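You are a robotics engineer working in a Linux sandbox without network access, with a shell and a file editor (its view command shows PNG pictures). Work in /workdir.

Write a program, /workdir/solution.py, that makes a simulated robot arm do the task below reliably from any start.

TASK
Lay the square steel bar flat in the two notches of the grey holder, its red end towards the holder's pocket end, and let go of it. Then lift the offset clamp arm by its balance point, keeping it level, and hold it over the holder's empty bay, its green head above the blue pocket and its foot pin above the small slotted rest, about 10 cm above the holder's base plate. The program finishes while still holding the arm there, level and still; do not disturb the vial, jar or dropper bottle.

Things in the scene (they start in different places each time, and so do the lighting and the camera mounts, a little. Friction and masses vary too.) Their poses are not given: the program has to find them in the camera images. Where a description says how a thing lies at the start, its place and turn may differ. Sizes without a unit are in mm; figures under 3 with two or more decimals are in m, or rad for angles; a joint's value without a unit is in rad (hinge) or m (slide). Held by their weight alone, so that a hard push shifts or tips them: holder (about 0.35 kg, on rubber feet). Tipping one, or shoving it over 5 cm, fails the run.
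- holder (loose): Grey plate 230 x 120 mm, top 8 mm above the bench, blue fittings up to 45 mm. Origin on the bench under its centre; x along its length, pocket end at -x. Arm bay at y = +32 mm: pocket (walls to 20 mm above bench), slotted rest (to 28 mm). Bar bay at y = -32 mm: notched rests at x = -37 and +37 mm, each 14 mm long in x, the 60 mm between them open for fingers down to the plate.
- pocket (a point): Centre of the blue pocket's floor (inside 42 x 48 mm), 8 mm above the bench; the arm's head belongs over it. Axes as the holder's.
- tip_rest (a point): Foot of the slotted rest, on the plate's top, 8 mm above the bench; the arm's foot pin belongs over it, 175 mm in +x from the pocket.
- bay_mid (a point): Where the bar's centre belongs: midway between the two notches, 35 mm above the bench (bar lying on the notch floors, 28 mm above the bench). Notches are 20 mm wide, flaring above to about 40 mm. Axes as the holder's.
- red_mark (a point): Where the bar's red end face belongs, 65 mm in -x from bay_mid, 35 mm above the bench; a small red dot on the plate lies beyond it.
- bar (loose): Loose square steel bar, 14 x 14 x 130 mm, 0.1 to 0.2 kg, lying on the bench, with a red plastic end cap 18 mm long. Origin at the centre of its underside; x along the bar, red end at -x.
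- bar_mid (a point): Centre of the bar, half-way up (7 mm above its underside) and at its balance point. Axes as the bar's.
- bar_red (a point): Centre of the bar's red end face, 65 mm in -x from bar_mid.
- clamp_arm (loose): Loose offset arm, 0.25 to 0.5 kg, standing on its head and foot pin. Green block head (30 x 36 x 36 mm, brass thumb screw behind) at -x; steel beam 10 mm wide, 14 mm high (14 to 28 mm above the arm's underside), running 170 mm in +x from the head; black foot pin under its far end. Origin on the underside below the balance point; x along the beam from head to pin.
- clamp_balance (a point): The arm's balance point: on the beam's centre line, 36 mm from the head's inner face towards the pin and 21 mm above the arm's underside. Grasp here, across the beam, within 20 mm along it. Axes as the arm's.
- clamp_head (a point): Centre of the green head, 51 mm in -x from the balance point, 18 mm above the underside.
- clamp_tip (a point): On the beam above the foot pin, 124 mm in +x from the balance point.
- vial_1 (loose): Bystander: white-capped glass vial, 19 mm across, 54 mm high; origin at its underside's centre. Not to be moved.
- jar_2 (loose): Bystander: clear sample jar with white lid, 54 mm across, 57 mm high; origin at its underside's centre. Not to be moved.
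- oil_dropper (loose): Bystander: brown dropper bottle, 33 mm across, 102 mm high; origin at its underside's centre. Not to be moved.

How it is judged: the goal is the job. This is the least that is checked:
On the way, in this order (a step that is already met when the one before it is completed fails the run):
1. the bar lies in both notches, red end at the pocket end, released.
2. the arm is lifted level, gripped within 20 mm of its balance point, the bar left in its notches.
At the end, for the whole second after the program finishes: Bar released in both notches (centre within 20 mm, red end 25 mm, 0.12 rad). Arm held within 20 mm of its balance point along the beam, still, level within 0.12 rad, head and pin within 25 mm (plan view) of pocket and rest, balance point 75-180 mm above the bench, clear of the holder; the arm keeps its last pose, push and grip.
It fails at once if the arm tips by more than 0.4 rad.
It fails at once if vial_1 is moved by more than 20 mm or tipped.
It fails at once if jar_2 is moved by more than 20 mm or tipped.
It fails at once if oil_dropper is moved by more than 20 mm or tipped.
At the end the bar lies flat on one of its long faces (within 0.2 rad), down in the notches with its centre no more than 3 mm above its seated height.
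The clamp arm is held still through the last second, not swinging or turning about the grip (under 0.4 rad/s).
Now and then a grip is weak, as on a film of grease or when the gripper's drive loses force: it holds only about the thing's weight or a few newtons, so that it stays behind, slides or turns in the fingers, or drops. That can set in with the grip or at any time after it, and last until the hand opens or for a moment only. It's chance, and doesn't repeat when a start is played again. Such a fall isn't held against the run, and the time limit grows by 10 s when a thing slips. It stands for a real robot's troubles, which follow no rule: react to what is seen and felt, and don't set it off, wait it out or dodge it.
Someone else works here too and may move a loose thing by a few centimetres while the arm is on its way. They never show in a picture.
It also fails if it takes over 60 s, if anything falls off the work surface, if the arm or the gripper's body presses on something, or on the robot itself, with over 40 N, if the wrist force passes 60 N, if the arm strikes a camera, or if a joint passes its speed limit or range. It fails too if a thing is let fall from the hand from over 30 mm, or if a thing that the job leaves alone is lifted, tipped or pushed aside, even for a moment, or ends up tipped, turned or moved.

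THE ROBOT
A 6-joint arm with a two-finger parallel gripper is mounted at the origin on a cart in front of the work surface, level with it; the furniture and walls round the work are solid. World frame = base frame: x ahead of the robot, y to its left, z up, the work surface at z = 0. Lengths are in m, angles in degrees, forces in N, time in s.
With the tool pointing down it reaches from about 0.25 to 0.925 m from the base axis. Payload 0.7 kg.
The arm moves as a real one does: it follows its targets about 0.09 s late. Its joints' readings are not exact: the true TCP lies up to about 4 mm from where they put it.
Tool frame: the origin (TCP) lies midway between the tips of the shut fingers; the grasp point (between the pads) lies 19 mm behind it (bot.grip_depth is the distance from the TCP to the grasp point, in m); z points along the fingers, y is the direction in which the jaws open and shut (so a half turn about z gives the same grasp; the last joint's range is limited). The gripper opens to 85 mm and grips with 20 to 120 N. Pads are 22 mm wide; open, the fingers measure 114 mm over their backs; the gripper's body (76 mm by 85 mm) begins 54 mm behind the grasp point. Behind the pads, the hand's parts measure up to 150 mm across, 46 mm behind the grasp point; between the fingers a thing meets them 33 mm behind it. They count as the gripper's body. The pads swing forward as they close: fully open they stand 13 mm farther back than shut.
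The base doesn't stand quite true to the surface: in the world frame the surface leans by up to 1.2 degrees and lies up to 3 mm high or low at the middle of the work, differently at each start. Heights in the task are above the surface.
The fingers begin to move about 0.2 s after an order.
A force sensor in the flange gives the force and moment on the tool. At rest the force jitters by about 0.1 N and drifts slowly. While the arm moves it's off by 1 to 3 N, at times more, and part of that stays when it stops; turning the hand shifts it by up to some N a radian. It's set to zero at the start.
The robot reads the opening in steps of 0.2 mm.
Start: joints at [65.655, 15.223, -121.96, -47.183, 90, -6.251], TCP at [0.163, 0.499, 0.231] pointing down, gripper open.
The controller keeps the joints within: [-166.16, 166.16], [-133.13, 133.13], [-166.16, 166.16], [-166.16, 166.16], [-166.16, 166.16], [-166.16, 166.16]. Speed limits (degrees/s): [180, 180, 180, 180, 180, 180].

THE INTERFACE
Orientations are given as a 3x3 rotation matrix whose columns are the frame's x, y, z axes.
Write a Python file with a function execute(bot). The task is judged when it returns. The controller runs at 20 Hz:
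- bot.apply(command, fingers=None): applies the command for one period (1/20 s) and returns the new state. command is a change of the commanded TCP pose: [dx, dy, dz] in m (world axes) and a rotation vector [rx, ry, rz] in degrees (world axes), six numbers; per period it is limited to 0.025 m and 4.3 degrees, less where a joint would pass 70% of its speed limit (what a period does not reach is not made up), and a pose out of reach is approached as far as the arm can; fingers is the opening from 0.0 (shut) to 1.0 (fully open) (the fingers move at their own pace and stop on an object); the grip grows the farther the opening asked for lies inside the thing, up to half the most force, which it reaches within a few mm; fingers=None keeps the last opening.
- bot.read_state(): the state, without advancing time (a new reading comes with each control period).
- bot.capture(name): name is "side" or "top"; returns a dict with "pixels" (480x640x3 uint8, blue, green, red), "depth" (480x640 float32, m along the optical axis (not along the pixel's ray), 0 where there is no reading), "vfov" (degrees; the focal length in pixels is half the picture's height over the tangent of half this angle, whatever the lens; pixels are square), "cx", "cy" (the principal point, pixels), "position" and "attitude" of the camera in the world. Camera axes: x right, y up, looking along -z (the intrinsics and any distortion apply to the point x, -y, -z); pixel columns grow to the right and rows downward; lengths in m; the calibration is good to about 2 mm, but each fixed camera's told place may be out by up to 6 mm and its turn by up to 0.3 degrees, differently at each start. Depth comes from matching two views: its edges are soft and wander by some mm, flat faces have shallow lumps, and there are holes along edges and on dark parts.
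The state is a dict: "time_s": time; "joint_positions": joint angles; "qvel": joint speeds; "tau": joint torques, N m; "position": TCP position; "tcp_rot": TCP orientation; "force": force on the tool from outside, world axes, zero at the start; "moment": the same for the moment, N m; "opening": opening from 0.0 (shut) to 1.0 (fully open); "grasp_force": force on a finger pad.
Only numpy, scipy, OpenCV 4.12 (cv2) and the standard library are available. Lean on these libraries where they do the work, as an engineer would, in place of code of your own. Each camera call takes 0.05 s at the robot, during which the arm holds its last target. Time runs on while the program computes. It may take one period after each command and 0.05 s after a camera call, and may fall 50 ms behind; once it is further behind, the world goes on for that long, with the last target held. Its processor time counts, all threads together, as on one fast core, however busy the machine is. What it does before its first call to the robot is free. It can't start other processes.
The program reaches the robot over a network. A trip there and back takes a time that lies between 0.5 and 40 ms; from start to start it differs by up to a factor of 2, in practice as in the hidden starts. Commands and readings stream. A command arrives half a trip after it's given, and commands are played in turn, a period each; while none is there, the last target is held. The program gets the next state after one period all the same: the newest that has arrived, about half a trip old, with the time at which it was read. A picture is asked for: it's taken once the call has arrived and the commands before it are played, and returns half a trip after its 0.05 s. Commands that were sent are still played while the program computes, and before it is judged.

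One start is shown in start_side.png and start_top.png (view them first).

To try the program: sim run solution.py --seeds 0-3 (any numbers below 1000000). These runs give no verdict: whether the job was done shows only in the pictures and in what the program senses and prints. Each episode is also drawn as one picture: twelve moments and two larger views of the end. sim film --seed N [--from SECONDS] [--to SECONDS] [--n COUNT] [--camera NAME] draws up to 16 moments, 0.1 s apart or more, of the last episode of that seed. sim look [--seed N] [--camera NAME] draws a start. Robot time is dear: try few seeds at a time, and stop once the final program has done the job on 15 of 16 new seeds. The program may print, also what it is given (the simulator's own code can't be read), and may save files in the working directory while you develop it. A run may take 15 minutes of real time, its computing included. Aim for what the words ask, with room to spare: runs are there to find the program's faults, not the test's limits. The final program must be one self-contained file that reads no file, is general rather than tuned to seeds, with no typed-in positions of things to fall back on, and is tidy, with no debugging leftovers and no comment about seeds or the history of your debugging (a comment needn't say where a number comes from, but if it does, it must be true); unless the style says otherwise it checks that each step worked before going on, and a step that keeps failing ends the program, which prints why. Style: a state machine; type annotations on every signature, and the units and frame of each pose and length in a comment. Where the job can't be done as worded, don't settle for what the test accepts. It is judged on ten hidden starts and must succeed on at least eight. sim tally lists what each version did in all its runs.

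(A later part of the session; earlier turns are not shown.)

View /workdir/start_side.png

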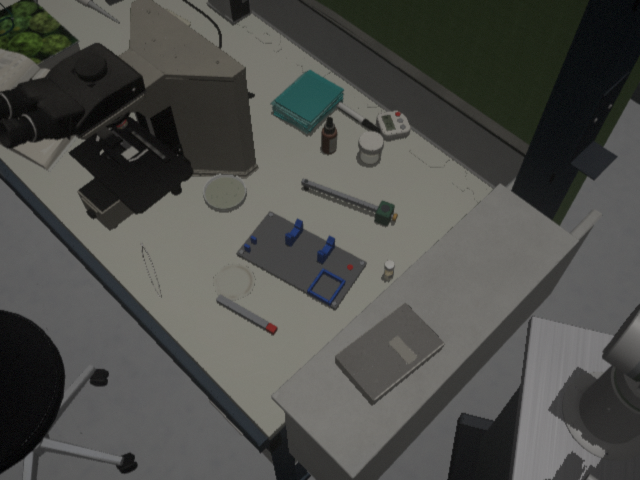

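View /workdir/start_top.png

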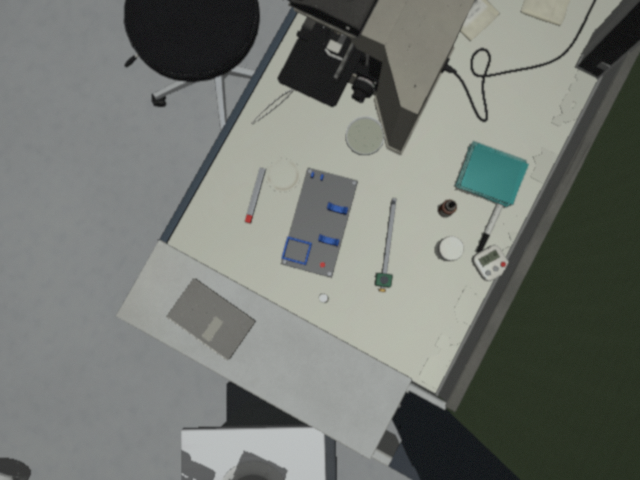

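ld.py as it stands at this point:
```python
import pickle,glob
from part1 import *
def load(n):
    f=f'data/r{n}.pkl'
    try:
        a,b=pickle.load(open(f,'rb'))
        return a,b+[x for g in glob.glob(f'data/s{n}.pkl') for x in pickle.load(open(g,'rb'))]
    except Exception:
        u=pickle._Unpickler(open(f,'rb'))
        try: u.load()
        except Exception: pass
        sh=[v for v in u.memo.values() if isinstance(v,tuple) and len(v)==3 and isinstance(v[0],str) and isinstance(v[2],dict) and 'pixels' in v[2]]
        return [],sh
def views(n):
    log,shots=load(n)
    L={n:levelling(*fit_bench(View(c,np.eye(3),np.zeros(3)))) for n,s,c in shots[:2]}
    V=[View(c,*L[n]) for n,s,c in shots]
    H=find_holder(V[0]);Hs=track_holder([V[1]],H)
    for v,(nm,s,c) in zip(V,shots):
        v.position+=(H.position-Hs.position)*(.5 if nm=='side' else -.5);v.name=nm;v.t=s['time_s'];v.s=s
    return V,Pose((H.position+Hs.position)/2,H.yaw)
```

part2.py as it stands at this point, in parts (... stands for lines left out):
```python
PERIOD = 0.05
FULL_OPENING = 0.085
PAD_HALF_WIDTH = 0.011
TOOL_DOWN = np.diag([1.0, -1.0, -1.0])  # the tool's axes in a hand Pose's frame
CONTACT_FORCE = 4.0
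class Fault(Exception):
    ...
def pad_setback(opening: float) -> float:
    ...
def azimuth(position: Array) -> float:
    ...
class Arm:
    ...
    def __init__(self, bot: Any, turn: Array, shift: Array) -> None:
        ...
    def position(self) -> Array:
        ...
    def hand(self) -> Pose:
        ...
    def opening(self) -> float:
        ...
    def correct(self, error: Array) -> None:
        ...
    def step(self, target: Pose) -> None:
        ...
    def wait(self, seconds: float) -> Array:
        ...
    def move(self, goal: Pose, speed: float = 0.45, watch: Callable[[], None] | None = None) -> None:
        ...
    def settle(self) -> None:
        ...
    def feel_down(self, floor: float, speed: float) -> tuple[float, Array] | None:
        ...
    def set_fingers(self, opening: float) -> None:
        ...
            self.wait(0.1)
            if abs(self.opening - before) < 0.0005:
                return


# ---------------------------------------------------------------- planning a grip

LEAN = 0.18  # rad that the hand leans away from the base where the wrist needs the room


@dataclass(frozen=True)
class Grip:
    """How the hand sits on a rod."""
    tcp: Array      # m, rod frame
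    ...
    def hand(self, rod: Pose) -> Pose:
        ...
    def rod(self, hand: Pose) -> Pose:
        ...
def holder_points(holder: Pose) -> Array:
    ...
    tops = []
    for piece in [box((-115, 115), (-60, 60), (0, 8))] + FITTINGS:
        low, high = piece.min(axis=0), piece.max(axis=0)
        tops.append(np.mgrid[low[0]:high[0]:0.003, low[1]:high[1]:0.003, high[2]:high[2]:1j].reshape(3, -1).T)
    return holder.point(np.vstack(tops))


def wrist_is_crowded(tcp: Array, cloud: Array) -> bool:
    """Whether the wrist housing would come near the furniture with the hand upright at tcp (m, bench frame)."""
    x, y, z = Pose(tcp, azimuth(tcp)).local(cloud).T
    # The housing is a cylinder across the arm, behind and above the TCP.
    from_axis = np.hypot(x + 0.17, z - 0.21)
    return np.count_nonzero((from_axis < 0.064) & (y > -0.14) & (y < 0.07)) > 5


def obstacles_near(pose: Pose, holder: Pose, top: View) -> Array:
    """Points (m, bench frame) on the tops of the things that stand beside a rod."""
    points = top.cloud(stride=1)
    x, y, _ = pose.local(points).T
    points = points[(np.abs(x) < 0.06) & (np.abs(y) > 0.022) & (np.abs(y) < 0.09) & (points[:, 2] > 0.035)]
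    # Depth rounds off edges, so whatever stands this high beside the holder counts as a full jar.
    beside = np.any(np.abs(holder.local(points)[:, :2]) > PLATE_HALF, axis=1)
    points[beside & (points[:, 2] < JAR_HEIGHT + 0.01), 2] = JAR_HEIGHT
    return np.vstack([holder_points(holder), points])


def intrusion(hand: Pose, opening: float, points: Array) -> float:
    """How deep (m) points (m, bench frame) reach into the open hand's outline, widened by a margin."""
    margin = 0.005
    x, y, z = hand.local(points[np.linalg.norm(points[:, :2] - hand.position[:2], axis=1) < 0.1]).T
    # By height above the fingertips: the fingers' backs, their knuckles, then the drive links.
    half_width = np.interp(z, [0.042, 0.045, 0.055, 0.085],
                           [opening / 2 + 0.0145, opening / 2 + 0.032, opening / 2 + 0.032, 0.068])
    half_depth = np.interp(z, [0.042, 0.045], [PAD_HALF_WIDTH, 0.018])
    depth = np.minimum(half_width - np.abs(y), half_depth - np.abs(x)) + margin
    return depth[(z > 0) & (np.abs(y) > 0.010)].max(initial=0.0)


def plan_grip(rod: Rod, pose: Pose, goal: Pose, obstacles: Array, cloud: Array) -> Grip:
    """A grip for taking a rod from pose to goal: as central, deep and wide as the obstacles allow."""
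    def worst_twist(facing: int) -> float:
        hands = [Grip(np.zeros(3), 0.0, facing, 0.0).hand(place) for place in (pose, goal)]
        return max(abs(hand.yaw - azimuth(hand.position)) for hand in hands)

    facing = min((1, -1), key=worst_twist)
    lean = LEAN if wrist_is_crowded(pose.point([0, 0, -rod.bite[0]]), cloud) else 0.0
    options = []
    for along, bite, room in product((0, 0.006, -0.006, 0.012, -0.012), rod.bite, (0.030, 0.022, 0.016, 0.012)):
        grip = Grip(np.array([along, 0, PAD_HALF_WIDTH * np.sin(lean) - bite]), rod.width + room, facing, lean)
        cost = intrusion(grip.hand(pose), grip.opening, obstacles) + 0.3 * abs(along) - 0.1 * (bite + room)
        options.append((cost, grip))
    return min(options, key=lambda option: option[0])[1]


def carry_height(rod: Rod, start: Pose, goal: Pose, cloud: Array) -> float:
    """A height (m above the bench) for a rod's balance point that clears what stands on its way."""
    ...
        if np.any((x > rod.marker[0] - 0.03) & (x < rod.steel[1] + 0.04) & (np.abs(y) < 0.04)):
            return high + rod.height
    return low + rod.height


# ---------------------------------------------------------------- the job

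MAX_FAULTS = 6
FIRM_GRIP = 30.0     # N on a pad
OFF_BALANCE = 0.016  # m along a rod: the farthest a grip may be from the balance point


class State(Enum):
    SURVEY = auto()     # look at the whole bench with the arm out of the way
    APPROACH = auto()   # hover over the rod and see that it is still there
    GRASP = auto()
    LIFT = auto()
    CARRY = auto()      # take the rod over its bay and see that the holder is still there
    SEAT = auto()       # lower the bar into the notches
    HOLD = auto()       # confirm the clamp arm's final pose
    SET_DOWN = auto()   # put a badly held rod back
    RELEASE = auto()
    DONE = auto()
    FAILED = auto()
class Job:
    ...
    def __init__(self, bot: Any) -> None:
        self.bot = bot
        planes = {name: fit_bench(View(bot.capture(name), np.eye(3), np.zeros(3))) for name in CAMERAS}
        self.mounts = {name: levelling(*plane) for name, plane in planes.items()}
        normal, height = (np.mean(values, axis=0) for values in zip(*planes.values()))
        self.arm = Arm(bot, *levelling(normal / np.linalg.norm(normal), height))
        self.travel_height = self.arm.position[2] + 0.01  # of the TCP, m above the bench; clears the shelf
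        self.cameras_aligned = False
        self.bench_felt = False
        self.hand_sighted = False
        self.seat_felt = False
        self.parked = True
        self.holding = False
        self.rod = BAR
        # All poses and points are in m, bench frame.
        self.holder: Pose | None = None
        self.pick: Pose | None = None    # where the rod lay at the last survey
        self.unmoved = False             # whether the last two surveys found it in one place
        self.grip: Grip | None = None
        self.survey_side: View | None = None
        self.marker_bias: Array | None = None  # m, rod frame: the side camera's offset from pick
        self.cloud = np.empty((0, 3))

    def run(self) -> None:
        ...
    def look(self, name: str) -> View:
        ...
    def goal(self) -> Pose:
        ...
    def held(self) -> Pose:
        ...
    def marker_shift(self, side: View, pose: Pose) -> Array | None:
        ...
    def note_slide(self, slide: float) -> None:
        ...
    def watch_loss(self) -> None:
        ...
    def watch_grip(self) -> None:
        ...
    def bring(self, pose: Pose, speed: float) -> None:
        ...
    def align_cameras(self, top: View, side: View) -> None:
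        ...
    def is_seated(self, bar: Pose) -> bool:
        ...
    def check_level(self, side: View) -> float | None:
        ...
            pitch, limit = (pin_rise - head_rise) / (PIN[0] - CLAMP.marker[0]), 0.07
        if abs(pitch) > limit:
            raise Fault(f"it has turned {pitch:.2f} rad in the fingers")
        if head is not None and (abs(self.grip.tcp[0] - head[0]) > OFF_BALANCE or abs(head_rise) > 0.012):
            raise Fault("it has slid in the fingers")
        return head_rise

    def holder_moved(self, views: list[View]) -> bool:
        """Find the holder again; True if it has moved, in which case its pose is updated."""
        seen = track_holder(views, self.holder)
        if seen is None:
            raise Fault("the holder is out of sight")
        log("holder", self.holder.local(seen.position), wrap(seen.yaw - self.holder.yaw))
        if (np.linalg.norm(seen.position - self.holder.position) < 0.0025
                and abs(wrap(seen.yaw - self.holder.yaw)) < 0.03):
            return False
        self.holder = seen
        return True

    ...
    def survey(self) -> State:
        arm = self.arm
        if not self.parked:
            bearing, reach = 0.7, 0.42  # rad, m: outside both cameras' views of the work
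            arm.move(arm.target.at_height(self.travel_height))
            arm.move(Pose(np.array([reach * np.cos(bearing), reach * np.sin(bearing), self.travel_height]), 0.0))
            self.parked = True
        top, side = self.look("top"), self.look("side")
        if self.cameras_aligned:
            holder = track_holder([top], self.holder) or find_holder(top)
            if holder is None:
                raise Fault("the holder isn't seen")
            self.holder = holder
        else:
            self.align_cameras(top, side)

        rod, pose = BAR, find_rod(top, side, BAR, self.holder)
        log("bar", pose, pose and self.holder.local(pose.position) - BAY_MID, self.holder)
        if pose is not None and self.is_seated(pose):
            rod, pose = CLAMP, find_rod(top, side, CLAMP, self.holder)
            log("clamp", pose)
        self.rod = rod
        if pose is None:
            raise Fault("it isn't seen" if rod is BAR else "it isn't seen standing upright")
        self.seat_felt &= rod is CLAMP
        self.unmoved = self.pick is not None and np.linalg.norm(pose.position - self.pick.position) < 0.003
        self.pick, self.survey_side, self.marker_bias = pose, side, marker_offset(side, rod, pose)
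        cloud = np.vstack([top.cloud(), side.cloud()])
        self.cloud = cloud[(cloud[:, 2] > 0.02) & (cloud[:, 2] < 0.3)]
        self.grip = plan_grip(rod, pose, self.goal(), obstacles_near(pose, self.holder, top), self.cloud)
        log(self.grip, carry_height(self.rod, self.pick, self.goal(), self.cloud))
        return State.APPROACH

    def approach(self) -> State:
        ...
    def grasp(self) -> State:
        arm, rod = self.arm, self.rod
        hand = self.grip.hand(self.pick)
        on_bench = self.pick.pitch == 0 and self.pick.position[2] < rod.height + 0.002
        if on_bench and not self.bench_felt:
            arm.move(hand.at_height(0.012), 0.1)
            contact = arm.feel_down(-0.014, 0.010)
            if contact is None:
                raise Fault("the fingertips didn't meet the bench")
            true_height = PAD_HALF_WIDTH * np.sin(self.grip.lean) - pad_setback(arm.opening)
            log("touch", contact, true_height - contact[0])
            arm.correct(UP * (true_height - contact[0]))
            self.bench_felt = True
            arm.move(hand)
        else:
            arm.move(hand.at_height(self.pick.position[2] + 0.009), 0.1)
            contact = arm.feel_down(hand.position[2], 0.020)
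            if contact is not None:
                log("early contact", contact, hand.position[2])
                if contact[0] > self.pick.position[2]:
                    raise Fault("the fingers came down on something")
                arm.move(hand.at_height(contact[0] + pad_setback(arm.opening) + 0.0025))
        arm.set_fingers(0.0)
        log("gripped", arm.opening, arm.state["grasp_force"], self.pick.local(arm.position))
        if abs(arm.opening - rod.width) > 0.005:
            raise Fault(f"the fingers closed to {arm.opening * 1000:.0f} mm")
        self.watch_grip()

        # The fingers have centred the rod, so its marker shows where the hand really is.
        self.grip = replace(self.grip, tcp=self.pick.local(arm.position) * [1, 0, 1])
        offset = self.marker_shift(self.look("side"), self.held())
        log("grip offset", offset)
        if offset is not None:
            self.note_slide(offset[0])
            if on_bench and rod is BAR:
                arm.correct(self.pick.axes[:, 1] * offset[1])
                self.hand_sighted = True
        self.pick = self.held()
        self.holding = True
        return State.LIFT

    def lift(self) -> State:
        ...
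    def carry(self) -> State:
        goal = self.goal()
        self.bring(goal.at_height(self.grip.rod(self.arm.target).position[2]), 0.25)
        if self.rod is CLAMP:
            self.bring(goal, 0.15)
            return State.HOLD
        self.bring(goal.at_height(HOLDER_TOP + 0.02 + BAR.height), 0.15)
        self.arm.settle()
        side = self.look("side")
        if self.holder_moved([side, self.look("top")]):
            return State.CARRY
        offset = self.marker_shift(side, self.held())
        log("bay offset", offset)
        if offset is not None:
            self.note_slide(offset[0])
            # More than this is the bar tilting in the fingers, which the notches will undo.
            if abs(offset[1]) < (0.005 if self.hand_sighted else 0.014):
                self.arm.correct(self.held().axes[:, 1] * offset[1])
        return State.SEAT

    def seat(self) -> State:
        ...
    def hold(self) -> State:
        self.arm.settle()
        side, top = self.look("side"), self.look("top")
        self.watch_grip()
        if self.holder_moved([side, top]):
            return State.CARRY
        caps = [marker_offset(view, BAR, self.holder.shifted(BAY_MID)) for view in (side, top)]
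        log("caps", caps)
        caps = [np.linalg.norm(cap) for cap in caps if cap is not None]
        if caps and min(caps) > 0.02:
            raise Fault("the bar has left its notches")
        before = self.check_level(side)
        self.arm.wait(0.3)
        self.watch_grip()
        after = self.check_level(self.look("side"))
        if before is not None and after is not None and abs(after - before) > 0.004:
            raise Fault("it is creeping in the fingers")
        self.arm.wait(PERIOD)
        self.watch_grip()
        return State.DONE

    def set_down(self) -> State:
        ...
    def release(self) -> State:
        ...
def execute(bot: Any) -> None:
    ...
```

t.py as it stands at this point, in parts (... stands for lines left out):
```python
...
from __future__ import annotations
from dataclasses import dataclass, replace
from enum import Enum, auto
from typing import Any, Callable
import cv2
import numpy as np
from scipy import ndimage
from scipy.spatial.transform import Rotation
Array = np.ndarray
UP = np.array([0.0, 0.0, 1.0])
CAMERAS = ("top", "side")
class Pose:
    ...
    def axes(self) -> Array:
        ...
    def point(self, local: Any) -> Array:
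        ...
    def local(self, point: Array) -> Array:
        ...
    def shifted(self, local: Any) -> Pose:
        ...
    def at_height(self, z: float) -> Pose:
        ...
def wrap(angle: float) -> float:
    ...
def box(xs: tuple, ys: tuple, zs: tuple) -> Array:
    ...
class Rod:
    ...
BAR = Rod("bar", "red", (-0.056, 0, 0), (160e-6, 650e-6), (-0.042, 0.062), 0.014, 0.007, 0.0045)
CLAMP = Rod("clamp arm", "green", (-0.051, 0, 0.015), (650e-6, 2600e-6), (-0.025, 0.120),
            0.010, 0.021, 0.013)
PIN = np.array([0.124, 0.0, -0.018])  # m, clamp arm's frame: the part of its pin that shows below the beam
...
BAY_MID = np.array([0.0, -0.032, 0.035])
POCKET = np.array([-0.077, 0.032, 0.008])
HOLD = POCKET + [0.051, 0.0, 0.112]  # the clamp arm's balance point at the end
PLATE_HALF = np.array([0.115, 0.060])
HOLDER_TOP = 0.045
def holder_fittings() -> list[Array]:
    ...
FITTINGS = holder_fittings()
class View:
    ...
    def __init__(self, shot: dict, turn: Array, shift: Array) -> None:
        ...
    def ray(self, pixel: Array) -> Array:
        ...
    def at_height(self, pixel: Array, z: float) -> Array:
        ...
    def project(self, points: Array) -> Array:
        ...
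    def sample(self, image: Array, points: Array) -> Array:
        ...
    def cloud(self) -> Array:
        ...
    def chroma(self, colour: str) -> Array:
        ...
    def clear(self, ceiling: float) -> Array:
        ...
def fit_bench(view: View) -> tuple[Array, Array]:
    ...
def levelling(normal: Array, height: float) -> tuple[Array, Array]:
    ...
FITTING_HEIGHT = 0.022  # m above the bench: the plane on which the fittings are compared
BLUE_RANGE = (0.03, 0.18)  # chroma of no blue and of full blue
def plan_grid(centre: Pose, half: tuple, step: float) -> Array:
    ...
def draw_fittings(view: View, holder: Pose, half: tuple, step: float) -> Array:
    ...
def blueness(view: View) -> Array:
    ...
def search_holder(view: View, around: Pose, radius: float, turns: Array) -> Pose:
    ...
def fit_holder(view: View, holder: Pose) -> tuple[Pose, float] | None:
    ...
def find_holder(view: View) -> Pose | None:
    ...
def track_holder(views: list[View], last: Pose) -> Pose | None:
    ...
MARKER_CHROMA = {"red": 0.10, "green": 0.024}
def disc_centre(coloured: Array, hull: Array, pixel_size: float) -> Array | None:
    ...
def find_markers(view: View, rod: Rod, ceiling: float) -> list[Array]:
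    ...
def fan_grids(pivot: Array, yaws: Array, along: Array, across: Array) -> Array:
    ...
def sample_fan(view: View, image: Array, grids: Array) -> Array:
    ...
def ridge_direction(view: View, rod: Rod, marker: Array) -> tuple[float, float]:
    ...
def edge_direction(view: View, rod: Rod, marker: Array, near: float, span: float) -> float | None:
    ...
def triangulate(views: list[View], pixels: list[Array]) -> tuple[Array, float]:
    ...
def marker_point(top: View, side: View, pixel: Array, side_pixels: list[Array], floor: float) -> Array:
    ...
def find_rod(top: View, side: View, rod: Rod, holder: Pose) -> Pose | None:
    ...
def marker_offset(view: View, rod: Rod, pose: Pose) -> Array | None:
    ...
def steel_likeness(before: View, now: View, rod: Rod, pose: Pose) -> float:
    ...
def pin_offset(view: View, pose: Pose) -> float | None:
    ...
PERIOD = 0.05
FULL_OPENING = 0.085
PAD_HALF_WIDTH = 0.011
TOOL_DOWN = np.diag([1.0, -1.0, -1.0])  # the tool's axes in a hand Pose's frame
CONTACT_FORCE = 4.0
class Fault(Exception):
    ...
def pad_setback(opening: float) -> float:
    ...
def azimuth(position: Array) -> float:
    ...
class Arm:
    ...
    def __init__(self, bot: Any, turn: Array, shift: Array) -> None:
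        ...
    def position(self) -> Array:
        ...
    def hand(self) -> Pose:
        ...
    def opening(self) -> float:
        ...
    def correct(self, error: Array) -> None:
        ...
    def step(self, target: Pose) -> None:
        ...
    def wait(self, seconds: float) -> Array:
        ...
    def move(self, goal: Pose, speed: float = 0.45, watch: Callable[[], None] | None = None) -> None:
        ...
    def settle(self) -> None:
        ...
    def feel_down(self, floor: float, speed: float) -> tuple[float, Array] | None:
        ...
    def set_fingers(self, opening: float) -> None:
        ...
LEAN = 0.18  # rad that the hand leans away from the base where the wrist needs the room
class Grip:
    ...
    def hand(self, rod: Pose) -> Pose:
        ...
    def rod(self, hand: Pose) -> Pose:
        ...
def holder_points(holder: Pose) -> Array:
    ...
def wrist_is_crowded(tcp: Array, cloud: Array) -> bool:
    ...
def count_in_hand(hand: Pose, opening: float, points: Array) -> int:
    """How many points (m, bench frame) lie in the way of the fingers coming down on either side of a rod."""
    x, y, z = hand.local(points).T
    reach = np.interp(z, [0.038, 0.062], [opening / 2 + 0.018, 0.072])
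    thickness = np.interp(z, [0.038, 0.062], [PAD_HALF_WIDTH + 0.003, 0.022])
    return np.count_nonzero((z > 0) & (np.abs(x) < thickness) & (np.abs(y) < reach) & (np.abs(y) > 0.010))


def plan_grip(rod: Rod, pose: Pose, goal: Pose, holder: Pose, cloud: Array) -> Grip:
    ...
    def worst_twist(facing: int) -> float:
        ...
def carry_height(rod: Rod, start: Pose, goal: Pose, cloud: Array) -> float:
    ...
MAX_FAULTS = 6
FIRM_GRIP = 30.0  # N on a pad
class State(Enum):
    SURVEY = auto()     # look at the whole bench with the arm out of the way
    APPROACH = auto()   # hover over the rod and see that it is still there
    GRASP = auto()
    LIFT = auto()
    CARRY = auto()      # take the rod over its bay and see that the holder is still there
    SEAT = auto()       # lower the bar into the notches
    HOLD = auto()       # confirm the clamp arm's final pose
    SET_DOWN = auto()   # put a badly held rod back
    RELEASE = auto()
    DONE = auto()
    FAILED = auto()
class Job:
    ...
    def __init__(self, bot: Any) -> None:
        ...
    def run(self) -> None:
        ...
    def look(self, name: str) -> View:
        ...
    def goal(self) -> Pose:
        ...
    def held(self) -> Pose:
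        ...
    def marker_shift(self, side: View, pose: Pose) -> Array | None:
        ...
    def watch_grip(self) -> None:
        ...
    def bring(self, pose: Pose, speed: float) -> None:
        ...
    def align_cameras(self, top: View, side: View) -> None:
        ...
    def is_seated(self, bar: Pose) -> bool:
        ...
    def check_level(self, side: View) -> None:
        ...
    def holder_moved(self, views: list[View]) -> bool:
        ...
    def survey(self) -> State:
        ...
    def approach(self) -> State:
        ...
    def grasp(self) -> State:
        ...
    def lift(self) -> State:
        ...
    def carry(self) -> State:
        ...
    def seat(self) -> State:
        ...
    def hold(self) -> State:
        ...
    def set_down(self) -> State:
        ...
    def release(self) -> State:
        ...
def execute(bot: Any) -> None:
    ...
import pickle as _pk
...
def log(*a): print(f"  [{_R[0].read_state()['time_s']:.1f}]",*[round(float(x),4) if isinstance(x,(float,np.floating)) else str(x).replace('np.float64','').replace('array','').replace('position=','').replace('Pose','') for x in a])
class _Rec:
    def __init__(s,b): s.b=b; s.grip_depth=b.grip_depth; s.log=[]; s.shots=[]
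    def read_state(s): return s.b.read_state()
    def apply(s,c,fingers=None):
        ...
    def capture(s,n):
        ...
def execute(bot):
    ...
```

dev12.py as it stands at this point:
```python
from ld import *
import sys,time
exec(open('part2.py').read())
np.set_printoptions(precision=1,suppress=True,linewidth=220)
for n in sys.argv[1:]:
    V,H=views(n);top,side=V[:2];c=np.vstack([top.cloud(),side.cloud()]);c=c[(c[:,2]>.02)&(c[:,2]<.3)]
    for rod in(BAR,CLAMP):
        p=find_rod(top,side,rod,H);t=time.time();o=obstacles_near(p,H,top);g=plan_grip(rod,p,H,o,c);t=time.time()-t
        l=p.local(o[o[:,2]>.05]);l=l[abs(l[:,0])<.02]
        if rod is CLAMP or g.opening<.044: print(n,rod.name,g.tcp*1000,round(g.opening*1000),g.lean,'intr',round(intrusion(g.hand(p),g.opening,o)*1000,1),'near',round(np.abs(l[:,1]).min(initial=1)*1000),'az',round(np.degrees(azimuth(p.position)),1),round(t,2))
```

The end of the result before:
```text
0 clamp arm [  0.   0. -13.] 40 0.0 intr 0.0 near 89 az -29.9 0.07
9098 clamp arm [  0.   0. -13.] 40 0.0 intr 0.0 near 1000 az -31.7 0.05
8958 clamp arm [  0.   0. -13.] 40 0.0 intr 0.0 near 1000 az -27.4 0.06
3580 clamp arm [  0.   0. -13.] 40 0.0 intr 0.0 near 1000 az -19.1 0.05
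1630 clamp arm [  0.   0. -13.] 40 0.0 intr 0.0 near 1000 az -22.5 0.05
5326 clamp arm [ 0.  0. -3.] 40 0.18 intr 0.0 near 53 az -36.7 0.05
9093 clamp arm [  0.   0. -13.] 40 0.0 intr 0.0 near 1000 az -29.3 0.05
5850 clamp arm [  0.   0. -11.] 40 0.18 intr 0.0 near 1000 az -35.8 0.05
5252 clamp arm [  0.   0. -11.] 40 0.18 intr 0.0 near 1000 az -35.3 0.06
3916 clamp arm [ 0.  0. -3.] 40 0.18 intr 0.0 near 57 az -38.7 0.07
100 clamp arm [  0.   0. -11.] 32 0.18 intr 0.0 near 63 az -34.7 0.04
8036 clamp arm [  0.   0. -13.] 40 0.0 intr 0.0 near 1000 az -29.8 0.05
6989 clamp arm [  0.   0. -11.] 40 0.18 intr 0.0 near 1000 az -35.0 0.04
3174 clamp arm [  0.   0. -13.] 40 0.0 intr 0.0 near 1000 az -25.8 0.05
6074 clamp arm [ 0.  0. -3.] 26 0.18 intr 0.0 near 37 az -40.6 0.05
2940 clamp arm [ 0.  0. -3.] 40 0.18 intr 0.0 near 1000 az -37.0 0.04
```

```bash
cd /workdir; sed -i 's/(points\[:, 2\] > 0.035)\]/(points[:, 2] > 0.03)]/' part2.py; cat > dev13.py <<'E'
from ld import *
V,H=views(0)
post=np.vstack([V[0].cloud(1),V[1].cloud(1)]);post=post[(post[:,2]>.18)&(post[:,2]<.65)&(post[:,1]<-.2)&(post[:,0]<.55)&(post[:,0]>0)]
v=V[8];a=np.radians(v.s['joint_positions'][0]);R=Pose(np.zeros(3),a).local(v.cloud(1));R=R[(R[:,2]>.17)&(abs(R[:,1])<.2)&(R[:,0]>.1)&(R[:,0]<.65)]
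print('robot right extent',[(round(r,2),round(np.percentile(R[abs(R[:,0]-r)<.02][:,1],.5),3),round(R[abs(R[:,0]-r)<.02][:,2].max(),2)) for r in np.arange(.16,.6,.04)])
for q in(-44,-47,-50):
    P=Pose(np.zeros(3),np.radians(q)).local(post)
    print(q,[(round(r,2),round(np.percentile(P[abs(P[:,0]-r)<.02][:,1],99),3)) for r in np.arange(.32,.56,.04) if (abs(P[:,0]-r)<.02).any()])
log,_=load(6074);q=np.array([s['joint_positions'] for _,_,s in log]);print(q[q[:,0].argmin()])
E
python3 dev13.py | sed 's/np.float64//g'; cat part1.py part2.py rec.py > t.py; sim run t.py --seeds 14
```

```text
robot right extent [((0.16), (0.048), (0.53)), ((0.2), (0.05), (0.58)), ((0.24), (-0.024), (0.65)), ((0.28), (-0.006), (0.66)), ((0.32), (-0.006), (0.66)), ((0.36), (-0.06), (0.51)), ((0.4), (-0.056), (0.39)), ((0.44), (0.006), (0.31)), ((0.48), (0.041), (0.31)), ((0.52), (0.033), (0.32)), ((0.56), (0.022), (0.32))]
-44 [((0.32), (-0.087)), ((0.36), (-0.074)), ((0.4), (-0.068)), ((0.44), (-0.099)), ((0.48), (-0.138)), ((0.52), (-0.131)), ((0.56), (-0.119))]
-47 [((0.32), (-0.075)), ((0.36), (-0.055)), ((0.4), (-0.047)), ((0.44), (-0.07)), ((0.48), (-0.113)), ((0.52), (-0.104)), ((0.56), (-0.091))]
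-50 [((0.32), (-0.062)), ((0.36), (-0.036)), ((0.4), (-0.027)), ((0.44), (-0.045)), ((0.48), (-0.086)), ((0.52), (-0.077)), ((0.56), (-0.062))]
[ -44.86821307   45.59285647 -116.14956799  -63.39385677   85.33202698
  -26.09913998]
seed 14: ran (26.97 s, 0.5 s of it while the program computed)
  peaks (forces smoothed over 0.04 s; joint_speed as a share of its limit): {'wrist_N': 14.82, 'joint_speed': 0.36}
  printed:
      [0.4] bar [706.1 -17.    7. ] y-0.587 p0.000 [ 0.0877  0.2607 -0.028 ] [ 565.  -217.3    0. ] y-0.248 p0.000
      [0.5] Grip(tcp=([ 0.    ,  0.    , -0.0045]), opening=0.044, facing=1, lean=0.0) 0.079
      [4.2] hover [ 0.0012 -0.      0.    ] [-0.0002 -0.      0.    ] 0.8679
      [4.7] low [-0.0006 -0.0003  0.    ]
      [6.5] touch ((0.0007449622309372971), ([-8.2851,  1.262 ,  9.5303])) -0.0033
      [7.2] gripped 0.012 62.8037 [ 0.0008  0.0003 -0.0039]
      [7.3] grip offset [-0.0007  0.0018  0.    ]
      [10.4] holder [-0.0001 -0.      0.    ] -0.0028
      [10.4] bay offset [-0.0004 -0.0036  0.    ]
      [12.5] seat ((0.030694927068019136), ([-1.3018,  0.6772,  4.8144])) 0.0311
      [16.3] bar [ 557.7 -246.6   36.2] y-0.250 p0.000 [0.0001 0.0018 0.0012] [ 565.  -217.3    0. ] y-0.248 p0.000
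      [16.3] clamp [ 444.3 -380.6   21. ] y-0.321 p0.000
      [16.4] Grip(tcp=([ 0.   ,  0.   , -0.003]), opening=0.026000000000000002, facing=1, lean=0.18) 0.093
      [19.8] hover [-0.0001  0.001   0.    ] [0.0002 0.0001 0.    ] 0.8341
      [20.3] low [0.0002 0.0001 0.    ]
      [22.0] gripped 0.0078 62.9295 [ 0.0002  0.0001 -0.0026]
      [22.0] grip offset [ 0.0002 -0.      0.    ]
      [23.1] level [-0.0004  0.0013  0.    ] 0.0 -0.0017 -0.0
      [25.3] holder [ 0.0009 -0.0017  0.    ] -0.0227
      [25.3] caps [None, ([ 0.0001,  0.0019, -0.    ])]
      [25.3] level [0.0003 0.0018 0.    ] 0.002 -0.003 -0.0033
      [25.6] level [ 0.0003  0.0018 -0.    ] 0.002 -0.003 -0.0033
    Done.
    record 6074
seed 14 drawn, picture: /workdir/pics/film_21_14.png
1 run
```

```bash
cd /workdir; python3 - <<'E'
s=open('part2.py').read()
a=s.index("def wrist_is_crowded");b=s.index("def obstacles_near")
s=s[:a]+'''def wrist_intrusion(hand: Pose, cloud: Array) -> float:
    """How deep (m) the furniture's cloud (m, bench frame) reaches into the wrist housing, widened by a margin."""
    margin = 0.02
    # The wrist's last link runs in the arm's plane, which passes 59 mm to the left of the base axis.
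    wrist = hand.point([0, 0, 0.21])
    plane = Pose(wrist, azimuth(wrist) - np.arcsin(0.059 / np.hypot(*wrist[:2])))
    forward, _, up = hand.axes[:, 2] @ plane.axes
    # The housing is a cylinder across that plane, at the link's inner end.
    x, y, z = (plane.local(cloud) + 0.17 * np.array([up, 0, -forward]) / np.hypot(forward, up)).T
    depth = np.minimum(0.044 - np.hypot(x, z), np.minimum(y + 0.12, 0.03 - y)) + margin
    return max(np.sort(depth)[-8], 0.0)  # the deepest few may be stray readings


'''+s[b:]
s=s.replace("LEAN = 0.18  # rad that the hand leans away from the base where the wrist needs the room","LEANS = (0.0, 0.18, 0.3)  # rad: leaning the hand away from the base lifts the wrist off the furniture")
a=s.index("    lean = LEAN if");b=s.index("    return min(options")
s=s[:a]+'''    options = []
    for lean in LEANS:
        corner = PAD_HALF_WIDTH * np.sin(lean)  # m that a pad's lower corner dips below the TCP
        central = Grip(np.array([0, 0, corner - rod.bite[0]]), 0.0, facing, lean)
        lean_cost = 0.5 * wrist_intrusion(central.hand(pose), cloud) + 0.01 * lean
        for along, bite, room in product((0, 0.006, -0.006, 0.012, -0.012), rod.bite, (0.030, 0.022, 0.016, 0.012)):
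            grip = Grip(np.array([along, 0, corner - bite]), rod.width + room, facing, lean)
            cost = hand_intrusion(grip.hand(pose), grip.opening, obstacles) + 0.3 * abs(along) - 0.1 * (bite + room)
            options.append((lean_cost + cost, grip))
'''+s[b:]
s=s.replace("def intrusion(","def hand_intrusion(")
s=s.replace("np.interp(z, [0.042, 0.045], [PAD_HALF_WIDTH, 0.018])","np.interp(z, [0.042, 0.045, 0.068, 0.073], [PAD_HALF_WIDTH, 0.018, 0.018, 0.038])")
s=s.replace("then the drive links.","then the drive links and body.")
s=s.replace("hand.local(points[np.linalg.norm(points[:, :2] - hand.position[:2], axis=1) < 0.1]).T","hand.local(points).T")
s=s.replace("    return np.vstack([holder_points(holder), points])\n","    points = np.vstack([holder_points(holder), points])\n    return points[np.linalg.norm(points[:, :2] - pose.position[:2], axis=1) < 0.1]\n")
s=s.replace("(cloud[:, 2] < 0.3)]","(cloud[:, 2] < 0.35)]")
s=s.replace('''    def holder_moved(self, views: list[View]) -> bool:
        """Find the holder again; True if it has moved, in which case its pose is updated."""''','''    def holder_moved(self, views: list[View], tolerance: float) -> bool:
        """Find the holder again; if it has moved by over tolerance (m), update its pose and return True."""''')
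s=s.replace('''        if (np.linalg.norm(seen.position - self.holder.position) < 0.0025
                and abs(wrap(seen.yaw - self.holder.yaw)) < 0.03):
            return False
        self.holder = seen
''','''        ends = np.array([[-0.07, 0, 0], [0.07, 0, 0]])
        if np.linalg.norm(seen.point(ends) - self.holder.point(ends), axis=1).max() < tolerance:
            return False
        self.holder = seen
        self.chases += 1
        if self.chases > MAX_CHASES:
            raise Fault("the holder doesn't stay in one place")
''')
s=s.replace('self.holder_moved([side, self.look("top")])','self.holder_moved([side, self.look("top")], 0.003)').replace("self.holder_moved([side, top])","self.holder_moved([side, top], 0.007)")
s=s.replace("MAX_FAULTS = 6\n","MAX_FAULTS = 6\nMAX_CHASES = 3       # times that one carry follows a moved holder\n")
s=s.replace("        self.rod = BAR\n","        self.chases = 0\n        self.rod = BAR\n")
s=s.replace("        self.holding = True\n","        self.holding, self.chases = True, 0\n")
open('part2.py','w').write(s)
E
sed -i "s/intrusion(g.hand(p),g.opening,o)\*1000,1)/hand_intrusion(g.hand(p),g.opening,o)*1000,1),'wrist',[round(1000*wrist_intrusion(replace(g,lean=l).hand(p),c)) for l in LEANS]/; s/if rod is CLAMP or g.opening<.044: //; s/c\[:,2\]<.3)/c[:,2]<.35)/" dev12.py; python3 dev12.py 0 9098 8958 3580 1630 5326 9093 5850 5252 3916 100 8036 6989 3174 6074 2940
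cat > build.sh <<'E'
cat part1.py part2.py | grep -v '^ *log(' > solution.py
cat part1.py part2.py rec.py > t.py
E
sh build.sh; cat solution.py | sed -n '/^# ------.* the job/,$p'; awk 'length>115' solution.py
```

```text
0 bar [ 0.   0.  -2.5] 44 0.18 intr 0.0 wrist [16, 0, 0] near 1000 az -0.9 0.08
0 clamp arm [  0.   0. -13.] 40 0.0 intr 0.0 wrist [0, 0, 0] near 89 az -29.9 0.07
9098 bar [ 0.   0.  -4.5] 44 0.0 intr 0.0 wrist [0, 0, 0] near 1000 az -4.7 0.05
9098 clamp arm [  0.   0. -13.] 40 0.0 intr 0.0 wrist [0, 0, 0] near 1000 az -31.7 0.03
8958 bar [ 0.   0.  -4.5] 44 0.0 intr 0.0 wrist [2, 0, 0] near 1000 az -5.6 0.03
8958 clamp arm [  0.   0. -13.] 40 0.0 intr 0.0 wrist [0, 0, 0] near 1000 az -27.4 0.05
3580 bar [ 0.   0.  -2.5] 44 0.18 intr 0.0 wrist [21, 0, 0] near 1000 az 8.1 0.04
3580 clamp arm [  0.   0. -13.] 40 0.0 intr 0.0 wrist [0, 0, 0] near 1000 az -19.1 0.05
1630 bar [ 0.   0.  -4.5] 44 0.0 intr 0.0 wrist [0, 0, 0] near 1000 az 4.3 0.04
1630 clamp arm [  0.   0. -13.] 40 0.0 intr 0.0 wrist [0, 0, 0] near 1000 az -22.5 0.06
5326 bar [ 0.   0.  -4.5] 44 0.0 intr 0.0 wrist [0, 0, 0] near 1000 az -3.4 0.04
5326 clamp arm [ 0.  0. -5.] 40 0.0 intr 0.0 wrist [0, 0, 0] near 53 az -36.7 0.06
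9093 bar [ 0.   0.  -2.5] 44 0.18 intr 0.0 wrist [23, 0, 0] near 1000 az 2.1 0.05
9093 clamp arm [  0.   0. -13.] 40 0.0 intr 0.0 wrist [0, 0, 0] near 1000 az -29.3 0.06
5850 bar [ 0.   0.  -4.5] 44 0.0 intr 0.0 wrist [0, 0, 0] near 1000 az -0.1 0.05
5850 clamp arm [  0.   0. -13.] 40 0.0 intr 0.0 wrist [0, 0, 0] near 1000 az -35.8 0.06
5252 bar [ 0.   0.  -2.5] 44 0.18 intr 0.0 wrist [23, 0, 0] near 1000 az -3.8 0.03
5252 clamp arm [  0.   0. -13.] 40 0.0 intr 0.0 wrist [0, 0, 0] near 1000 az -35.3 0.04
3916 bar [ 0.   0.  -4.5] 44 0.0 intr 0.0 wrist [0, 0, 0] near 1000 az -1.2 0.04
3916 clamp arm [ 0.  0. -3.] 40 0.18 intr 0.0 wrist [13, 0, 0] near 56 az -38.7 0.03
100 bar [ 0.   0.  -2.5] 44 0.18 intr 0.0 wrist [24, 0, 0] near 1000 az -0.3 0.03
100 clamp arm [  0.   0. -13.] 40 0.0 intr 0.0 wrist [0, 0, 0] near 63 az -34.7 0.05
8036 bar [ 0.   0.  -2.5] 44 0.18 intr 0.0 wrist [3, 0, 0] near 1000 az 0.7 0.04
8036 clamp arm [  0.   0. -13.] 40 0.0 intr 0.0 wrist [0, 0, 0] near 1000 az -29.8 0.05
6989 bar [ 0.   0.  -2.5] 44 0.18 intr 0.0 wrist [12, 0, 0] near 1000 az 3.0 0.05
6989 clamp arm [  0.   0. -13.] 40 0.0 intr 0.0 wrist [0, 0, 0] near 1000 az -35.0 0.05
3174 bar [ 0.   0.  -2.5] 44 0.18 intr 0.0 wrist [7, 0, 0] near 1000 az 7.7 0.05
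3174 clamp arm [  0.   0. -13.] 40 0.0 intr 0.0 wrist [0, 0, 0] near 1000 az -25.8 0.05
6074 bar [ 0.   0.  -4.5] 44 0.0 intr 0.0 wrist [0, 0, 0] near 1000 az -1.4 0.05
6074 clamp arm [12.   0.  -1.7] 26 0.3 intr 0.0 wrist [22, 1, 0] near 36 az -40.6 0.06
2940 bar [ 0.   0.  -2.5] 44 0.18 intr 0.0 wrist [23, 0, 0] near 1000 az 1.1 0.05
2940 clamp arm [  0.   0. -13.] 40 0.0 intr 0.0 wrist [0, 0, 0] near 1000 az -37.0 0.05
# ---------------------------------------------------------------- the job

MAX_FAULTS = 6
MAX_CHASES = 3       # times that one carry follows a moved holder
FIRM_GRIP = 30.0     # N on a pad
OFF_BALANCE = 0.016  # m along a rod: the farthest a grip may be from the balance point


class State(Enum):
    SURVEY = auto()     # look at the whole bench with the arm out of the way
    APPROACH = auto()   # hover over the rod and see that it is still there
    GRASP = auto()
    LIFT = auto()
    CARRY = auto()      # take the rod over its bay and see that the holder is still there
    SEAT = auto()       # lower the bar into the notches
    HOLD = auto()       # confirm the clamp arm's final pose
    SET_DOWN = auto()   # put a badly held rod back
    RELEASE = auto()
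    DONE = auto()
    FAILED = auto()


class Job:
    """The state machine. Each state's method checks its step and returns the next state, or raises Fault."""

    def __init__(self, bot: Any) -> None:
        self.bot = bot
        planes = {name: fit_bench(View(bot.capture(name), np.eye(3), np.zeros(3))) for name in CAMERAS}
        self.mounts = {name: levelling(*plane) for name, plane in planes.items()}
        normal, height = (np.mean(values, axis=0) for values in zip(*planes.values()))
        self.arm = Arm(bot, *levelling(normal / np.linalg.norm(normal), height))
        self.travel_height = self.arm.position[2] + 0.01  # of the TCP, m above the bench; clears the shelf
        self.cameras_aligned = False
        self.bench_felt = False
        self.hand_sighted = False
        self.seat_felt = False
        self.parked = True
        self.holding = False
        self.chases = 0
        self.rod = BAR
        # All poses and points are in m, bench frame.
        self.holder: Pose | None = None
        self.pick: Pose | None = None    # where the rod lay at the last survey
        self.unmoved = False             # whether the last two surveys found it in one place
        self.grip: Grip | None = None
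        self.survey_side: View | None = None
        self.marker_bias: Array | None = None  # m, rod frame: the side camera's offset from pick
        self.cloud = np.empty((0, 3))

    def run(self) -> None:
        """Step through the states until the job is done or keeps failing."""
        state, faults = State.SURVEY, 0
        while state not in (State.DONE, State.FAILED):
            try:
                state = getattr(self, state.name.lower())()
            except Fault as fault:
                faults += 1
                print(f"{self.arm.state['time_s']:.1f} s, {state.name}, {self.rod.name}: {fault}")
                if faults > MAX_FAULTS:
                    state = State.FAILED
                elif self.holding:
                    state = State.SET_DOWN
                else:
                    state = State.RELEASE if self.arm.fingers == 0 else State.SURVEY
        print("Done." if state is State.DONE else "Giving up: too many steps failed, see above.")

    # -- helpers

    def look(self, name: str) -> View:
        """A fresh picture."""
        return View(self.bot.capture(name), *self.mounts[name])

    def goal(self) -> Pose:
        """Where the current rod belongs."""
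        return self.holder.shifted(BAY_MID if self.rod is BAR else HOLD)

    def held(self) -> Pose:
        """Where the rod is if it hasn't slipped."""
        return self.grip.rod(self.arm.hand)

    def marker_shift(self, side: View, pose: Pose) -> Array | None:
        """The marker_offset (m, rod frame), less what the side camera showed of it at the survey."""
        offset = marker_offset(side, self.rod, pose)
        return offset if offset is None or self.marker_bias is None else offset - self.marker_bias

    def note_slide(self, slide: float) -> None:
        """Take in that the rod lies farther along its own x than thought, by slide (m)."""
        if abs(self.grip.tcp[0] - slide) > OFF_BALANCE:
            raise Fault("it is gripped too far from its balance point")
        self.grip = replace(self.grip, tcp=self.grip.tcp - [slide, 0, 0])

    def watch_loss(self) -> None:
        """Raise a Fault if the fingers have lost the rod."""
        if self.arm.opening < self.rod.width - 0.005:
            self.holding = False
            raise Fault("it slipped out of the fingers")

    def watch_grip(self) -> None:
        """Raise a Fault if the fingers have lost the rod or their force."""
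        self.watch_loss()
        if self.arm.state["grasp_force"] < FIRM_GRIP:
            raise Fault("the grip is weak")

    def bring(self, pose: Pose, speed: float) -> None:
        """Move the held rod to a pose at up to speed (m/s)."""
        self.arm.move(self.grip.hand(pose), speed, self.watch_grip)

    def align_cameras(self, top: View, side: View) -> None:
        """Shift both cameras half way, so that they agree on where the holder is."""
        seen = find_holder(top)
        other = seen and track_holder([side], seen)
        if other is None:
            raise Fault("the holder isn't seen by both cameras")
        for name, view, share in (("top", top, -0.5), ("side", side, 0.5)):
            error = share * (seen.position - other.position)
            view.position = view.position + error
            self.mounts[name] = self.mounts[name][0], self.mounts[name][1] + error
        self.holder = Pose((seen.position + other.position) / 2, seen.yaw)
        self.cameras_aligned = True

    def is_seated(self, bar: Pose) -> bool:
        """Whether a bar at this pose lies down in both notches, red end at the pocket end."""
        notches = np.array([[-NOTCH_X, 0, 0], [NOTCH_X, 0, 0]])
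        offsets = np.abs(self.holder.local(bar.point(notches)) - BAY_MID - notches)
        # Touch tells the height better than the cameras do.
        return bool(np.all(offsets < [0.015, 0.006, 0.009 if self.seat_felt else 0.003]))

    def check_level(self, side: View) -> float | None:
        """Raise a Fault unless the raised clamp arm is seen level and gripped at its balance point.

        Returns how far its head has risen in the fingers (m), if the head is seen.
        """
        pose = self.held()
        head, pin = marker_offset(side, CLAMP, pose), pin_offset(side, pose)
        # A part that is higher than expected appears shifted away from the camera.
        _, across, up = pose.local(side.position)
        head_rise = None if head is None else -head[1] * up / across
        pin_rise = None if pin is None else -pin * up / across
        if head is None and pin is None:
            raise Fault("it isn't seen at the hand")
        if head is None:
            pitch, limit = pin_rise / PIN[0], 0.08
        elif pin is None:
            pitch, limit = head_rise / CLAMP.marker[0], 0.11
        else:
            pitch, limit = (pin_rise - head_rise) / (PIN[0] - CLAMP.marker[0]), 0.07
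        if abs(pitch) > limit:
            raise Fault(f"it has turned {pitch:.2f} rad in the fingers")
        if head is not None and (abs(self.grip.tcp[0] - head[0]) > OFF_BALANCE or abs(head_rise) > 0.012):
            raise Fault("it has slid in the fingers")
        return head_rise

    def holder_moved(self, views: list[View], tolerance: float) -> bool:
        """Find the holder again; if it has moved by over tolerance (m), update its pose and return True."""
        seen = track_holder(views, self.holder)
        if seen is None:
            raise Fault("the holder is out of sight")
        ends = np.array([[-0.07, 0, 0], [0.07, 0, 0]])
        if np.linalg.norm(seen.point(ends) - self.holder.point(ends), axis=1).max() < tolerance:
            return False
        self.holder = seen
        self.chases += 1
        if self.chases > MAX_CHASES:
            raise Fault("the holder doesn't stay in one place")
        return True

    # -- states

    def survey(self) -> State:
        arm = self.arm
        if not self.parked:
            bearing, reach = 0.7, 0.42  # rad, m: outside both cameras' views of the work
            arm.move(arm.target.at_height(self.travel_height))
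            arm.move(Pose(np.array([reach * np.cos(bearing), reach * np.sin(bearing), self.travel_height]), 0.0))
            self.parked = True
        top, side = self.look("top"), self.look("side")
        if self.cameras_aligned:
            holder = track_holder([top], self.holder) or find_holder(top)
            if holder is None:
                raise Fault("the holder isn't seen")
            self.holder = holder
        else:
            self.align_cameras(top, side)

        rod, pose = BAR, find_rod(top, side, BAR, self.holder)
        if pose is not None and self.is_seated(pose):
            rod, pose = CLAMP, find_rod(top, side, CLAMP, self.holder)
        self.rod = rod
        if pose is None:
            raise Fault("it isn't seen" if rod is BAR else "it isn't seen standing upright")
        self.seat_felt &= rod is CLAMP
        self.unmoved = self.pick is not None and np.linalg.norm(pose.position - self.pick.position) < 0.003
        self.pick, self.survey_side, self.marker_bias = pose, side, marker_offset(side, rod, pose)
        cloud = np.vstack([top.cloud(), side.cloud()])
        self.cloud = cloud[(cloud[:, 2] > 0.02) & (cloud[:, 2] < 0.35)]
        self.grip = plan_grip(rod, pose, self.goal(), obstacles_near(pose, self.holder, top), self.cloud)
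        return State.APPROACH

    def approach(self) -> State:
        arm, hand = self.arm, self.grip.hand(self.pick)
        self.parked = False
        arm.fingers = self.grip.opening
        arm.move(hand.at_height(self.travel_height))
        arm.move(hand.at_height(hand.position[2] + 0.06))
        arm.settle()
        side = self.look("side")
        shift = self.marker_shift(side, self.pick)
        likeness = steel_likeness(self.survey_side, side, self.rod, self.pick)
        if shift is None:
            doubt = self.marker_bias is not None or likeness < 0.55
        else:
            doubt = np.linalg.norm(shift) > 0.005 or likeness < 0.25
        if doubt and not self.unmoved:
            raise Fault("it seems to have been moved")
        arm.move(hand.at_height(max(self.pick.point(self.rod.marker)[2] + 0.007, self.pick.position[2] + 0.017)), 0.2)
        shift = self.marker_shift(self.look("side"), self.pick)
        if shift is not None and np.linalg.norm(shift) > 0.010:
            raise Fault("it has been moved")
        return State.GRASP

    def grasp(self) -> State:
        arm, rod = self.arm, self.rod
        hand = self.grip.hand(self.pick)
        on_bench = self.pick.pitch == 0 and self.pick.position[2] < rod.height + 0.002
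        if on_bench and not self.bench_felt:
            arm.move(hand.at_height(0.012), 0.1)
            contact = arm.feel_down(-0.014, 0.010)
            if contact is None:
                raise Fault("the fingertips didn't meet the bench")
            true_height = PAD_HALF_WIDTH * np.sin(self.grip.lean) - pad_setback(arm.opening)
            arm.correct(UP * (true_height - contact[0]))
            self.bench_felt = True
            arm.move(hand)
        else:
            arm.move(hand.at_height(self.pick.position[2] + 0.009), 0.1)
            contact = arm.feel_down(hand.position[2], 0.020)
            if contact is not None:
                if contact[0] > self.pick.position[2]:
                    raise Fault("the fingers came down on something")
                arm.move(hand.at_height(contact[0] + pad_setback(arm.opening) + 0.0025))
        arm.set_fingers(0.0)
        if abs(arm.opening - rod.width) > 0.005:
            raise Fault(f"the fingers closed to {arm.opening * 1000:.0f} mm")
        self.watch_grip()

        # The fingers have centred the rod, so its marker shows where the hand really is.
        self.grip = replace(self.grip, tcp=self.pick.local(arm.position) * [1, 0, 1])
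        offset = self.marker_shift(self.look("side"), self.held())
        if offset is not None:
            self.note_slide(offset[0])
            if on_bench and rod is BAR:
                arm.correct(self.pick.axes[:, 1] * offset[1])
                self.hand_sighted = True
        self.pick = self.held()
        self.holding, self.chases = True, 0
        return State.LIFT

    def lift(self) -> State:
        height = carry_height(self.rod, self.pick, self.goal(), self.cloud)
        self.bring(Pose(self.pick.position, self.pick.yaw).at_height(height), 0.15)
        if self.rod is CLAMP:
            self.arm.settle()
            self.check_level(self.look("side"))
        return State.CARRY

    def carry(self) -> State:
        goal = self.goal()
        self.bring(goal.at_height(self.grip.rod(self.arm.target).position[2]), 0.25)
        if self.rod is CLAMP:
            self.bring(goal, 0.15)
            return State.HOLD
        self.bring(goal.at_height(HOLDER_TOP + 0.02 + BAR.height), 0.15)
        self.arm.settle()
        side = self.look("side")
        if self.holder_moved([side, self.look("top")], 0.003):
            return State.CARRY
        offset = self.marker_shift(side, self.held())
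        if offset is not None:
            self.note_slide(offset[0])
            # More than this is the bar tilting in the fingers, which the notches will undo.
            if abs(offset[1]) < (0.005 if self.hand_sighted else 0.014):
                self.arm.correct(self.held().axes[:, 1] * offset[1])
        return State.SEAT

    def seat(self) -> State:
        arm, goal = self.arm, self.goal()
        seated = self.grip.hand(goal).position[2]
        self.bring(goal.at_height(HOLDER_TOP + 0.004 + BAR.height), 0.1)
        for _ in range(5):
            contact = arm.feel_down(seated + 0.004, 0.025) or arm.feel_down(seated - 0.006, 0.010)
            self.watch_loss()
            if contact is None:
                raise Fault("it didn't meet the notches' floors")
            height, force = contact
            sideways = force @ goal.axes[:, 1]
            self.seat_felt = height < seated + 0.0025
            if self.seat_felt or abs(sideways) < 0.3 * force[2]:
                break
            # It is on a notch's flare, which pushes it towards the middle.
            nudge = goal.axes[:, 1] * np.sign(sideways) * 0.003 + UP * 0.001
            arm.move(replace(arm.target, position=arm.target.position + nudge))
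        return State.RELEASE

    def hold(self) -> State:
        self.arm.settle()
        side, top = self.look("side"), self.look("top")
        self.watch_grip()
        if self.holder_moved([side, top], 0.007):
            return State.CARRY
        caps = [marker_offset(view, BAR, self.holder.shifted(BAY_MID)) for view in (side, top)]
        caps = [np.linalg.norm(cap) for cap in caps if cap is not None]
        if caps and min(caps) > 0.02:
            raise Fault("the bar has left its notches")
        before = self.check_level(side)
        self.arm.wait(0.3)
        self.watch_grip()
        after = self.check_level(self.look("side"))
        if before is not None and after is not None and abs(after - before) > 0.004:
            raise Fault("it is creeping in the fingers")
        self.arm.wait(PERIOD)
        self.watch_grip()
        return State.DONE

    def set_down(self) -> State:
        arm, here = self.arm, self.grip.rod(self.arm.target)
        bay = self.goal().at_height(BAY_MID[2] if self.rod is BAR else POCKET[2] + CLAMP.height)
        weak = arm.state["grasp_force"] < FIRM_GRIP
        nearest = min((self.pick, bay), key=lambda place: np.linalg.norm(place.position[:2] - here.position[:2]))
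        place = nearest if weak else self.pick
        if np.linalg.norm(place.position[:2] - here.position[:2]) > 0.005:
            height = max(here.position[2], carry_height(self.rod, here, place, self.cloud))
            arm.move(self.grip.hand(here.at_height(height)), 0.25, self.watch_loss)
            arm.move(self.grip.hand(place.at_height(height)), 0.3, self.watch_loss)
        hand = self.grip.hand(place)
        arm.move(hand.at_height(min(arm.target.position[2], hand.position[2] + 0.022)), 0.2, self.watch_loss)
        arm.feel_down(hand.position[2], 0.025)
        return State.RELEASE

    def release(self) -> State:
        self.holding = False
        self.arm.set_fingers(self.grip.opening)
        if self.arm.opening < self.grip.opening - 0.005:
            raise Fault("the fingers didn't open")
        self.arm.move(self.arm.target.at_height(self.travel_height))
        return State.SURVEY


def execute(bot: Any) -> None:
    """Do the job."""
    cv2.setNumThreads(1)
    Job(bot).run()
            centre = disc_centre(filled - blob, pixel_size) if rod is CLAMP else cv2.findNonZero(filled).mean(axis=0)[0]
        for along, bite, room in product((0, 0.006, -0.006, 0.012, -0.012), rod.bite, (0.030, 0.022, 0.016, 0.012)):
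            cost = hand_intrusion(grip.hand(pose), grip.opening, obstacles) + 0.3 * abs(along) - 0.1 * (bite + room)
        arm.move(hand.at_height(max(self.pick.point(self.rod.marker)[2] + 0.007, self.pick.position[2] + 0.017)), 0.2)
```

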